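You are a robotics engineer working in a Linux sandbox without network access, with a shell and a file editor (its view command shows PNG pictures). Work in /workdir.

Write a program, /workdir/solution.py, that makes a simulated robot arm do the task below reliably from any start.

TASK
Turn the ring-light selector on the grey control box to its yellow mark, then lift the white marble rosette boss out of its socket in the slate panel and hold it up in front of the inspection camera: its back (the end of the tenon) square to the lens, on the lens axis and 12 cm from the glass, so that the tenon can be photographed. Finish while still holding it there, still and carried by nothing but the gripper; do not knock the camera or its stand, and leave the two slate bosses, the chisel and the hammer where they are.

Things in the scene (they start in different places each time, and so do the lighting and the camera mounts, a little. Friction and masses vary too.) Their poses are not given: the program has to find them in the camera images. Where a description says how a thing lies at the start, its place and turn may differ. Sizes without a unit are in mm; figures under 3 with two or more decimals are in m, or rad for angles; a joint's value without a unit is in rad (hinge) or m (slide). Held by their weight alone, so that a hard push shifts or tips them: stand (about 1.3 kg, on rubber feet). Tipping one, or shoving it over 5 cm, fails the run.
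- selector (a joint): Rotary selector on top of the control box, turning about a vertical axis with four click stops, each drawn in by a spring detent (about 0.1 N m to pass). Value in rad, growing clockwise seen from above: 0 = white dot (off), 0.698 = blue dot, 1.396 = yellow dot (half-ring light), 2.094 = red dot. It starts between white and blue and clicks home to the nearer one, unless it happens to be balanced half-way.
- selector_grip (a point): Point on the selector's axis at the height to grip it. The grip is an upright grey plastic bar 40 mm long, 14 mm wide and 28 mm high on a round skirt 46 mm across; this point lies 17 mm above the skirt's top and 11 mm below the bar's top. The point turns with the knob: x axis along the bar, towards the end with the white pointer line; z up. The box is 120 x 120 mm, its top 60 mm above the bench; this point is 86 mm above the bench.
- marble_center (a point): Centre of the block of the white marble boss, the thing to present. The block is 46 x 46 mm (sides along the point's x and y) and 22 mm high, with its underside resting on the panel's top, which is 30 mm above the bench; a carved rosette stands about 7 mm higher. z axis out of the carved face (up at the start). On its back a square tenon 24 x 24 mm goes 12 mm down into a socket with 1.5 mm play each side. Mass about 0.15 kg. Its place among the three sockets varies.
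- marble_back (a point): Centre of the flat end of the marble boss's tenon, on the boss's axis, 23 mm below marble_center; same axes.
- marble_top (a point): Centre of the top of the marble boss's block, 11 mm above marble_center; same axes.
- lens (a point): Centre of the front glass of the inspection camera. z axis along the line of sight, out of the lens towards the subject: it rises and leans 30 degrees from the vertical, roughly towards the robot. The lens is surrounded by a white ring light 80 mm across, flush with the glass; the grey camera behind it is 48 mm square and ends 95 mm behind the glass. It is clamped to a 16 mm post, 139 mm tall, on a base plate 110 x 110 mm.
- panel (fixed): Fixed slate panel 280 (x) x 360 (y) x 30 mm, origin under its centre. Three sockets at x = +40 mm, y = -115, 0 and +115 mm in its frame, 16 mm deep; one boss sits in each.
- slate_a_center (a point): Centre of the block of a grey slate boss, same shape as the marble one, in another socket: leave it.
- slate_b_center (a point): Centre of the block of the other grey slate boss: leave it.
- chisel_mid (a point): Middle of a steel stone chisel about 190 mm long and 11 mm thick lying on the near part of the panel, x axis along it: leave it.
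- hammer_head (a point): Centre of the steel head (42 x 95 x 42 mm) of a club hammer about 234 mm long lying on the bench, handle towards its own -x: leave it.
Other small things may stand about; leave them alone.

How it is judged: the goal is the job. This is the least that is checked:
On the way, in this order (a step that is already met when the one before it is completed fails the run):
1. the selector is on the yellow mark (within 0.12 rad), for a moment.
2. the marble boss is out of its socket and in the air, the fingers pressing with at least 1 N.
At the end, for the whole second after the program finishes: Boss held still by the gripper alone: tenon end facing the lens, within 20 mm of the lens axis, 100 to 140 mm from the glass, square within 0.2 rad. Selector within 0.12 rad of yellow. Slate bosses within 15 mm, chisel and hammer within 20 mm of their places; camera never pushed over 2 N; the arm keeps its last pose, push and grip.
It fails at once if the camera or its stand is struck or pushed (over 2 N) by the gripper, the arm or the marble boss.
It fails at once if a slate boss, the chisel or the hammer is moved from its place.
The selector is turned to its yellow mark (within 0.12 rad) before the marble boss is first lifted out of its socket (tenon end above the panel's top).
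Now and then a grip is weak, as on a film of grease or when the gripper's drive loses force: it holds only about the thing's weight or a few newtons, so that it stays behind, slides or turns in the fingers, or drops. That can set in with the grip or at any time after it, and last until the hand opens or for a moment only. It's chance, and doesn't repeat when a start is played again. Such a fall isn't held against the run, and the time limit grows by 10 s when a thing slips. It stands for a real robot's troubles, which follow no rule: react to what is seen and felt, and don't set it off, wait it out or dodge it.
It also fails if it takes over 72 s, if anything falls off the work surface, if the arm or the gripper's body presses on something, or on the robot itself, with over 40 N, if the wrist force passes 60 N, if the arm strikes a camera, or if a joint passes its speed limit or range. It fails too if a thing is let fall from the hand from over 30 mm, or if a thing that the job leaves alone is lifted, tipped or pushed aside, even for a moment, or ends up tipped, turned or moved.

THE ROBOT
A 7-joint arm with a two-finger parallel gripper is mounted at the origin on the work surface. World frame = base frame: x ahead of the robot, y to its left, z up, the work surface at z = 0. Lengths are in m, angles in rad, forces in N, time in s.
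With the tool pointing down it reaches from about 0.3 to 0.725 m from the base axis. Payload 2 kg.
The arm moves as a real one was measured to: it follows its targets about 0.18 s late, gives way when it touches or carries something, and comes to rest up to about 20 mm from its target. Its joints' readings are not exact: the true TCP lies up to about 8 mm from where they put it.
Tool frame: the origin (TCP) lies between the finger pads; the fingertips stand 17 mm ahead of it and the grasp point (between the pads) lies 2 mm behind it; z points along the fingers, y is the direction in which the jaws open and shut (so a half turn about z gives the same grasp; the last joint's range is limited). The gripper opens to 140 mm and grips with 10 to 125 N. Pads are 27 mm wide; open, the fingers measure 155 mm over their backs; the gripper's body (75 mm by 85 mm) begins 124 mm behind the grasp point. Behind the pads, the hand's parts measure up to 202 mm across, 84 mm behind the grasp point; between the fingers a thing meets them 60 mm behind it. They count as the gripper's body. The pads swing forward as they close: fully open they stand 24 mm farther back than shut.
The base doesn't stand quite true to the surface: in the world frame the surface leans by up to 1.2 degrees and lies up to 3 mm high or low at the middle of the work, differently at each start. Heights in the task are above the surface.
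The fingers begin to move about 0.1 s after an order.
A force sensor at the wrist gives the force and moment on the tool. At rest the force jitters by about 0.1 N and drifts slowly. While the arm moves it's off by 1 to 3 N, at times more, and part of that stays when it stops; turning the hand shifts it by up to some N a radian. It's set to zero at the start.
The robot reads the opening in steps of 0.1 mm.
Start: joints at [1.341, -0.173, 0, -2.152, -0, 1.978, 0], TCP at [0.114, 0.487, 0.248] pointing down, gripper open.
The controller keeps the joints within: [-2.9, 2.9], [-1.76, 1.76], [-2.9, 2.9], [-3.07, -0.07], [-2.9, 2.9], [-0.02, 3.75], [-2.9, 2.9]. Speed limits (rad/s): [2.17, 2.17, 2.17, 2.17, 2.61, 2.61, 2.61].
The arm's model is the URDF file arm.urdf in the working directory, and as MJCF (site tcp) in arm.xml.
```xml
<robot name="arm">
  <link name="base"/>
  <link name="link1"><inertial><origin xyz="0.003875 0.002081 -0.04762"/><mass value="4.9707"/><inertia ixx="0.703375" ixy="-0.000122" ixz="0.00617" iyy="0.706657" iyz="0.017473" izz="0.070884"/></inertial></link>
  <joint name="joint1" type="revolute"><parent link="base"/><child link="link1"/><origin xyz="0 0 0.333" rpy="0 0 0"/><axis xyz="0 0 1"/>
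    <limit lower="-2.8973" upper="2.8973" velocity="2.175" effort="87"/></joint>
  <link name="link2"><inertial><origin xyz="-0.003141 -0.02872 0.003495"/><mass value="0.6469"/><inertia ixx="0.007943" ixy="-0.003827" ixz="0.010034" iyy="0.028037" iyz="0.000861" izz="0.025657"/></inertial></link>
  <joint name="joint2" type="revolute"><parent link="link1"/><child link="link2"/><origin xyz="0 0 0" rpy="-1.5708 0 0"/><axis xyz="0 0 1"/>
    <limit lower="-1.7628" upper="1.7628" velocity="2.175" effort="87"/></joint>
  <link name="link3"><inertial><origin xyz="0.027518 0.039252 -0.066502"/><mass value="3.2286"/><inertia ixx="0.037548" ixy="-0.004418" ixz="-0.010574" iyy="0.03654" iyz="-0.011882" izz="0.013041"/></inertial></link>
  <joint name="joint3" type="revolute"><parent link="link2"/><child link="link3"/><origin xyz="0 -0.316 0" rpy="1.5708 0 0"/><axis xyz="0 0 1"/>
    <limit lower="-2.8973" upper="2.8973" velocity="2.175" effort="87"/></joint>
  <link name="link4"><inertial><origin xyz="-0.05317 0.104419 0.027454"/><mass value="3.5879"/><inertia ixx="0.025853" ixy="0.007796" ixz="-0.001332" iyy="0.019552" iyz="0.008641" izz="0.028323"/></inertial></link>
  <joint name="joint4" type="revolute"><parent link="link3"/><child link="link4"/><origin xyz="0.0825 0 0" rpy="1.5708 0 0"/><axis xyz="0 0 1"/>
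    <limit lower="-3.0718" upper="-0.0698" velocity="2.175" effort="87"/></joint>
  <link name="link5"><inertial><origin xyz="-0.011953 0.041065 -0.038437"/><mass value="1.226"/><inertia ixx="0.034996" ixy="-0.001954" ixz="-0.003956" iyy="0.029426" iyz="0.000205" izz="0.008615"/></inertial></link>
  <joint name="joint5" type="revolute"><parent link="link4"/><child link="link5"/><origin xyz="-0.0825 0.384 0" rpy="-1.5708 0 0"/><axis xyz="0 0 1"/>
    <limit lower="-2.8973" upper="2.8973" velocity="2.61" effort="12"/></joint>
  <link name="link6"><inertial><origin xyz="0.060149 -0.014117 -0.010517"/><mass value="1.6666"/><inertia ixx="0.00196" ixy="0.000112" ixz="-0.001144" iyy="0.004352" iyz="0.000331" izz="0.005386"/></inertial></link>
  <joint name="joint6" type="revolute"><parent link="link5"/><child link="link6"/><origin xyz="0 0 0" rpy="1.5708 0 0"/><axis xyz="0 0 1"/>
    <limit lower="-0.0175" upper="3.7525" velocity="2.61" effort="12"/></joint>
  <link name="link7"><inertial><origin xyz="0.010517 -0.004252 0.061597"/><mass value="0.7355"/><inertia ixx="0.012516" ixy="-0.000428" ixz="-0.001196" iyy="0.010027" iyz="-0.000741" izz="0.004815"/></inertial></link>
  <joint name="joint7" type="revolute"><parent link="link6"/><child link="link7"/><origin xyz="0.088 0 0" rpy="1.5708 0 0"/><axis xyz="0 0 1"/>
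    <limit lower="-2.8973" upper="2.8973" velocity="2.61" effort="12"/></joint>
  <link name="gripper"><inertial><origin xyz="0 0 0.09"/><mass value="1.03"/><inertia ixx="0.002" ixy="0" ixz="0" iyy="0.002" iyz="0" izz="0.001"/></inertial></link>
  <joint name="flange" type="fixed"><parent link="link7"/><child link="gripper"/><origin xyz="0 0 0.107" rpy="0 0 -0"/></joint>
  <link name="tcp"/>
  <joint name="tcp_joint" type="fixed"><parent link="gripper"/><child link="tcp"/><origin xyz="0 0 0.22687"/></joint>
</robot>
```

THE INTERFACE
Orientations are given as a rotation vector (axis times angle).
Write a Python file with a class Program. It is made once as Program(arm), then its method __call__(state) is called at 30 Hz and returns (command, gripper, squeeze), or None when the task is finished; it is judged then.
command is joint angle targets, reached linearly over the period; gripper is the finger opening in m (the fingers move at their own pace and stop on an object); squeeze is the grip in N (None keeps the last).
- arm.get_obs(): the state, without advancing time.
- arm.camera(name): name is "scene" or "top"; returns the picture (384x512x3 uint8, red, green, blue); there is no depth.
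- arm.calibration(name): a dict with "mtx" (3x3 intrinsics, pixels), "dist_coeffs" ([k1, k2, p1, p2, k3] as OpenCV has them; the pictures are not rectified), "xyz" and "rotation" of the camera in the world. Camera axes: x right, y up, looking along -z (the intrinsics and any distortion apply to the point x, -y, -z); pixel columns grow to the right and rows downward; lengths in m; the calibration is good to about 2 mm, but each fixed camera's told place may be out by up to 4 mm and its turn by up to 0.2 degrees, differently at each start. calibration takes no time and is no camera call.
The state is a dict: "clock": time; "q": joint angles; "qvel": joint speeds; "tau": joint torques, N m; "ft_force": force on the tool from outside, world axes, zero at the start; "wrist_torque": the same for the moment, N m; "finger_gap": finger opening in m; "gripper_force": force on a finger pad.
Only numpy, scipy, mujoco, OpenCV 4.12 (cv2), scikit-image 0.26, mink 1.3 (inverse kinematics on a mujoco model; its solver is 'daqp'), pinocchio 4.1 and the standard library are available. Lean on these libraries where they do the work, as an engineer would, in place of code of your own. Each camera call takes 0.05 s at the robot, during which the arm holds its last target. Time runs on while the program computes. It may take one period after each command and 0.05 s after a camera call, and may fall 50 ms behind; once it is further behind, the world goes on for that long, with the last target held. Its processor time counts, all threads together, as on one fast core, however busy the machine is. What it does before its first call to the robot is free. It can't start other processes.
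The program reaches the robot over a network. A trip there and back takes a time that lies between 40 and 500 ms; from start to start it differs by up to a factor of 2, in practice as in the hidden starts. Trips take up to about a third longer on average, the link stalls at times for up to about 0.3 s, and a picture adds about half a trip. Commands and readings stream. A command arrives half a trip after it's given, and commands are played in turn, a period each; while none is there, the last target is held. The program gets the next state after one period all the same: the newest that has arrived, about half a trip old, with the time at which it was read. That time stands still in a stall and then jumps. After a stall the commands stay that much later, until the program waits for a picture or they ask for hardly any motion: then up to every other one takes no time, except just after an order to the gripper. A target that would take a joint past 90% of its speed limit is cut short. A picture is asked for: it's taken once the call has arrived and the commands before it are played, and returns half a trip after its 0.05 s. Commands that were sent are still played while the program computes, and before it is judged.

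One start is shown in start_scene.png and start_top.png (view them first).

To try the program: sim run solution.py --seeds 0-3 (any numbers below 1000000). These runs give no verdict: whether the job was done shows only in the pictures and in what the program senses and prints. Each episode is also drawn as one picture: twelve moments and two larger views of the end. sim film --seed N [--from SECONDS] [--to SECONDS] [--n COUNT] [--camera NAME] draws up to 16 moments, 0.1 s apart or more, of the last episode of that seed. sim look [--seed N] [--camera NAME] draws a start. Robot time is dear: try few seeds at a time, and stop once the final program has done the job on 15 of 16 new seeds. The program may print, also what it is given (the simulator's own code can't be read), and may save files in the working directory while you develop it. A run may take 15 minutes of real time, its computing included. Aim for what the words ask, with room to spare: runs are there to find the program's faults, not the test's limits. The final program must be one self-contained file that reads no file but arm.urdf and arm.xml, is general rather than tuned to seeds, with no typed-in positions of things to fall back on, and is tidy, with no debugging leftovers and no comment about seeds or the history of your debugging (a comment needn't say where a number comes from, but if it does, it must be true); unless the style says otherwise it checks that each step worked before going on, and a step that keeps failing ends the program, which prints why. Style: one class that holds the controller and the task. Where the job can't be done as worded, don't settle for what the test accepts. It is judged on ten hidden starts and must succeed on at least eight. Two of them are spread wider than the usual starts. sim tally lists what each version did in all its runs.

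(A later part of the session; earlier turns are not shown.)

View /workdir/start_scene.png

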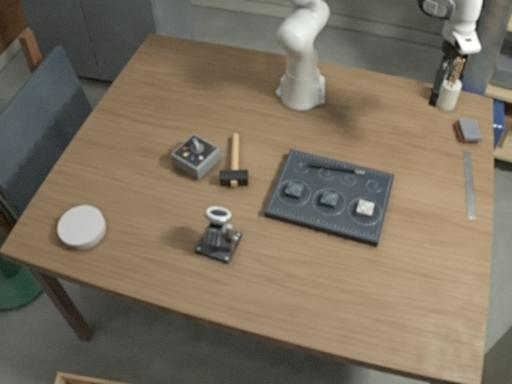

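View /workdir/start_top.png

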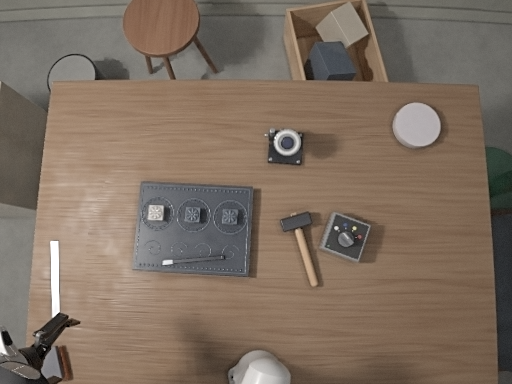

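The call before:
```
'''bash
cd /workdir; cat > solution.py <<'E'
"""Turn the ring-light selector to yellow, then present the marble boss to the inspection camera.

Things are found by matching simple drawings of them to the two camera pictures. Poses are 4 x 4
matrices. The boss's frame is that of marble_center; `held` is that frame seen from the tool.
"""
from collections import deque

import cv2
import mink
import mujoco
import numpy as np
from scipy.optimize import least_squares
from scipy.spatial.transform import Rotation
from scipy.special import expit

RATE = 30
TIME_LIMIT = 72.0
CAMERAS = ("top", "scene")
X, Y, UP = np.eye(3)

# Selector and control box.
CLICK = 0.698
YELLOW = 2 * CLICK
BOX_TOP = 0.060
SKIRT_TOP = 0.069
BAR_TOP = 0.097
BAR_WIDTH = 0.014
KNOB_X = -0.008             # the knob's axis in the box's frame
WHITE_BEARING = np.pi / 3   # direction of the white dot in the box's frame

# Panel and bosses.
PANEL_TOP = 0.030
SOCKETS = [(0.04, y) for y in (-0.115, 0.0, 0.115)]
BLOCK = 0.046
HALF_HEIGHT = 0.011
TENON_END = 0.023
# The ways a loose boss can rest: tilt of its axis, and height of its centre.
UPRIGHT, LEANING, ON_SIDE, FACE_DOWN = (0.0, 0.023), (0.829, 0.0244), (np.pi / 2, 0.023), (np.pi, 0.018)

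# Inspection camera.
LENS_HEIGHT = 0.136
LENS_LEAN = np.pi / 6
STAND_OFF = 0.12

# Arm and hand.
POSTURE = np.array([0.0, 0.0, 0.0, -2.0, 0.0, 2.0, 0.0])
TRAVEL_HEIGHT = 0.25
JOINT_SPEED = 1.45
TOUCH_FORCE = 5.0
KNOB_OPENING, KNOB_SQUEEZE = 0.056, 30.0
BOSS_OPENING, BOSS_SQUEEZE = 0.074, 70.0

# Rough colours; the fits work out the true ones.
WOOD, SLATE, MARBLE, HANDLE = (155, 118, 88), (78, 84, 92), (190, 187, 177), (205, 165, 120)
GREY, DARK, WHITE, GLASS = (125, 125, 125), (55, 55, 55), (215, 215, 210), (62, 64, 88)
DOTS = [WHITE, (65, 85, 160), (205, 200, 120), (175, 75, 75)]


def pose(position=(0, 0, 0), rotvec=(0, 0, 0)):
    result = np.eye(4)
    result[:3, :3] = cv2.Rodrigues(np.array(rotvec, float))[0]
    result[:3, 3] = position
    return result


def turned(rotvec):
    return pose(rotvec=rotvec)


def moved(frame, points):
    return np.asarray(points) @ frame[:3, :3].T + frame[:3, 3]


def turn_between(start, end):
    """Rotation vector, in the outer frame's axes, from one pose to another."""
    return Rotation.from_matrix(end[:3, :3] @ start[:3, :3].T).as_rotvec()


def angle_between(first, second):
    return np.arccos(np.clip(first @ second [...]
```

View /workdir/dev/a.png

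```text
0 2.1s sel 0.61 bench [-0.0025  0.0135  0.0043] lens [ 0.6992 -0.1446  0.1364] h 0.1358 [-0.1025 -0.0935]
   plan [0.0041 0.0111 1.6937] [ 0.236   0.5666  0.001  -1.6697 -0.0007  2.2363  0.4411] [-0.1101 -0.1491 -0.1213 -2.3151  0.1138  2.6838 -0.5748] [0.3275 0.3509 0.0356]
    box [ 0.0114  0.0016 -0.0223] panel [ 0.0222  0.0018 -0.0004] marble [ 0.0167 -0.0002 -0.0165] lens [ 0.0137  0.0003 -0.009 ] -0.004
1 1.9s sel 0.67 bench [-0.0046 -0.0015  0.0016] lens [ 0.6793 -0.2353  0.1342] h 0.1354 [0.077  0.0913]
   plan [0.0039 0.0115 1.7339] [ 0.0551  0.233   0.0026 -2.2173 -0.0009  2.4502 -0.0137] [-0.2575 -0.0714 -0.2021 -2.194   0.4454  2.5342 -1.211 ] [0.4366 0.4679 0.0263]
    box [-0.0046  0.0081 -0.006 ] panel [-0.0063  0.0073  0.0003] marble [-0.0066  0.0081 -0.0099] lens [-0.0076  0.007  -0.0143] -0.003
2 2.3s sel 0.61 bench [0.0005 0.0151 0.0016] lens [ 0.6824 -0.2203  0.1346] h 0.1360 [-0.4402 -0.4302]
   plan [0.0055 0.0125 1.8273] [ 0.2681  0.4858  0.0346 -1.801  -0.0214  2.2865  0.1908] [-0.1969 -0.1355 -0.0818 -2.3032 -0.1982  2.6789 -0.3894] [0.3002 0.3217 0.0339]
    box [-0.0009 -0.0102 -0.0233] panel [ 0.0089 -0.0046 -0.0017] marble [ 0.0089 -0.0053 -0.0176] lens [ 0.003  -0.0096 -0.01  ] 0.006
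3 2.2s sel 0.56 bench [ 0.0035  0.0023 -0.0019] lens [ 0.6609 -0.2195  0.1365] h 0.1366 [-0.4854 -0.47  ]
   plan [0.0057 0.0126 1.8423] [ 0.343   0.3924  0.0755 -1.9662 -0.0408  2.3572  0.3031] [-0.2093 -0.1951 -0.0664 -2.3591 -0.2478  2.6672 -0.3065] [0.4093 0.4387 0.0278]
    box [-0.0039 -0.0027 -0.0116] panel [-0.0021 -0.0012  0.0026] marble [-0.0009 -0.0015 -0.0298] lens [-0.0006 -0.003  -0.0154] -0.002
4 2.3s sel 0.56 bench [-0.0062  0.0008  0.0047] lens [ 0.6939 -0.2201  0.1357] h 0.1355 [-0.2937 -0.2712]
   plan [0.004  0.0129 1.8393] [ 0.0579  0.2544  0.0009 -2.178  -0.0004  2.4323  0.1453] [-0.1901 -0.111  -0.1228 -2.2778  0.0069  2.6909 -0.5623] [0.2729 0.2925 0.0307]
    box [ 0.0131  0.0096 -0.0151] panel [0.0123 0.0059 0.0017] marble [ 0.0115  0.0035 -0.0242] lens [ 0.0084  0.006  -0.0225] -0.002
5 2.2s sel 0.03 bench [-0.0019  0.0148  0.0007] lens [ 0.6504 -0.0924  0.1337] h 0.1357 [0.0119 0.0311]
   plan [0.0058 0.0112 1.7181] [ 0.4217  0.2534  0.1089 -2.1714 -0.0413  2.4229  0.5079] [-0.0393 -0.3159 -0.1516 -2.4868  0.1382  2.683  -0.4999] [ 0.3059 -0.2577  0.0237]
    box [-0.0061  0.0084 -0.0235] panel [ 0.0053  0.0073 -0.0092] marble [0.0061 0.0058 0.0049] lens [-0.0018  0.0039 -0.0193] 0.011
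6 2.2s sel 0.67 bench [-0.0052  0.0109  0.0031] lens [ 0.7232 -0.1919  0.1327] h 0.1354 [-0.4132 -0.3958]
   plan [0.0041 0.0117 1.8721] [ 0.2441  0.5316  0.0001 -1.7397 -0.      2.2714  0.5391] [-0.1597 -0.0403 -0.0617 -2.1982 -0.2051  2.6658 -0.3574] [0.3275 0.3509 0.0326]
    box [-0.0045 -0.0005 -0.0117] panel [0.0052 0.0001 0.0096] marble [-0.0026 -0.0012 -0.0137] lens [-0.0051 -0.001  -0.0175] 0.006
7 2.3s sel 0.61 bench [ 0.006   0.0068 -0.0019] lens [ 0.7251 -0.0283  0.1388] h 0.1365 [-0.1885 -0.1915]
   plan [0.0067 0.0102 1.9303] [ 0.4621  0.2167  0.1403 -2.2296 -0.0467  2.4437  0.4439] [-0.0277 -0.1122  0.0297 -2.2646 -0.2008  2.6596 -0.0024] [ 0.1996 -0.3921  0.024 ]
    box [ 0.0061 -0.0028 -0.0175] panel [ 0.0096 -0.0036 -0.0023] marble [ 0.0128 -0.0037 -0.0332] lens [ 0.011  -0.0032  0.003 ] 0.000
8 2.2s sel -0.03 bench [-0.005   0.0011  0.0021] lens [ 0.6603 -0.0993  0.1341] h 0.1355 [-0.1273 -0.1433]
   plan [0.0057 0.012  1.911 ] [ 0.5031  0.5912  0.014  -1.6455 -0.0099  2.2367  0.6885] [-0.0731 -0.2901 -0.0809 -2.4701 -0.0292  2.7043 -0.3475] [0.2729 0.2925 0.0284]
    box [-0.0047 -0.0016 -0.0146] panel [-0.0011  0.0011  0.0136] marble [-0.007  -0.0018 -0.0195] lens [-0.0056 -0.0037  0.0161] -0.010
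9 2.1s sel 0.61 bench [-0.0052 -0.0036  0.0029] lens [ 0.6824 -0.106   0.1354] h 0.1356 [0.0426 0.0367]
   plan [0.0038 0.0113 1.8047] [ 0.0418  0.0572  0.0017 -2.4623 -0.0002  2.5194  0.1152] [-0.0473 -0.2095 -0.1612 -2.3736  0.2029  2.6672 -0.7594] [0.4366 0.4679 0.0263]
    box [ 0.0076 -0.003  -0.0123] panel [ 0.0045 -0.002  -0.0015] marble [ 0.0055 -0.0042 -0.0056] lens [ 0.0039 -0.0051  0.0059] 0.012
10 2.2s sel -0.03 bench [-0.0038  0.0042  0.0016] lens [ 0.7024 -0.1175  0.1339] h 0.1355 [-0.1026 -0.0999]
   plan [0.0054 0.0108 1.7984] [ 0.3857  0.5692  0.0627 -1.6769 -0.0432  2.2448  0.2632] [-0.0861 -0.1538 -0.0962 -2.3295  0.0631  2.6975 -0.4825] [0.2729 0.2925 0.0292]
    box [-0.0026 -0.0051 -0.0139] panel [ 0.0011 -0.0047  0.0081] marble [-0.0002 -0.0051 -0.0269] lens [-0.0028 -0.0066 -0.0027] -0.017
11 2.2s sel 0.03 bench [-0.0016 -0.0045  0.0006] lens [ 0.7003 -0.0694  0.136 ] h 0.1362 [-0.4172 -0.4208]
   plan [0.0062 0.0106 1.9388] [ 0.212   0.6879  0.1122 -1.4847 -0.0861  2.1679 -0.5194] [-0.0725 -0.1435  0.0697 -2.2856 -0.3808  2.595   0.1757] [0.3275 0.3509 0.0259]
    box [-0.0005  0.0027 -0.0056] panel [-0.0019  0.0021  0.0078] marble [-0.0039  0.0003 -0.0126] lens [-0.0013  0.0012  0.0036] -0.024
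```

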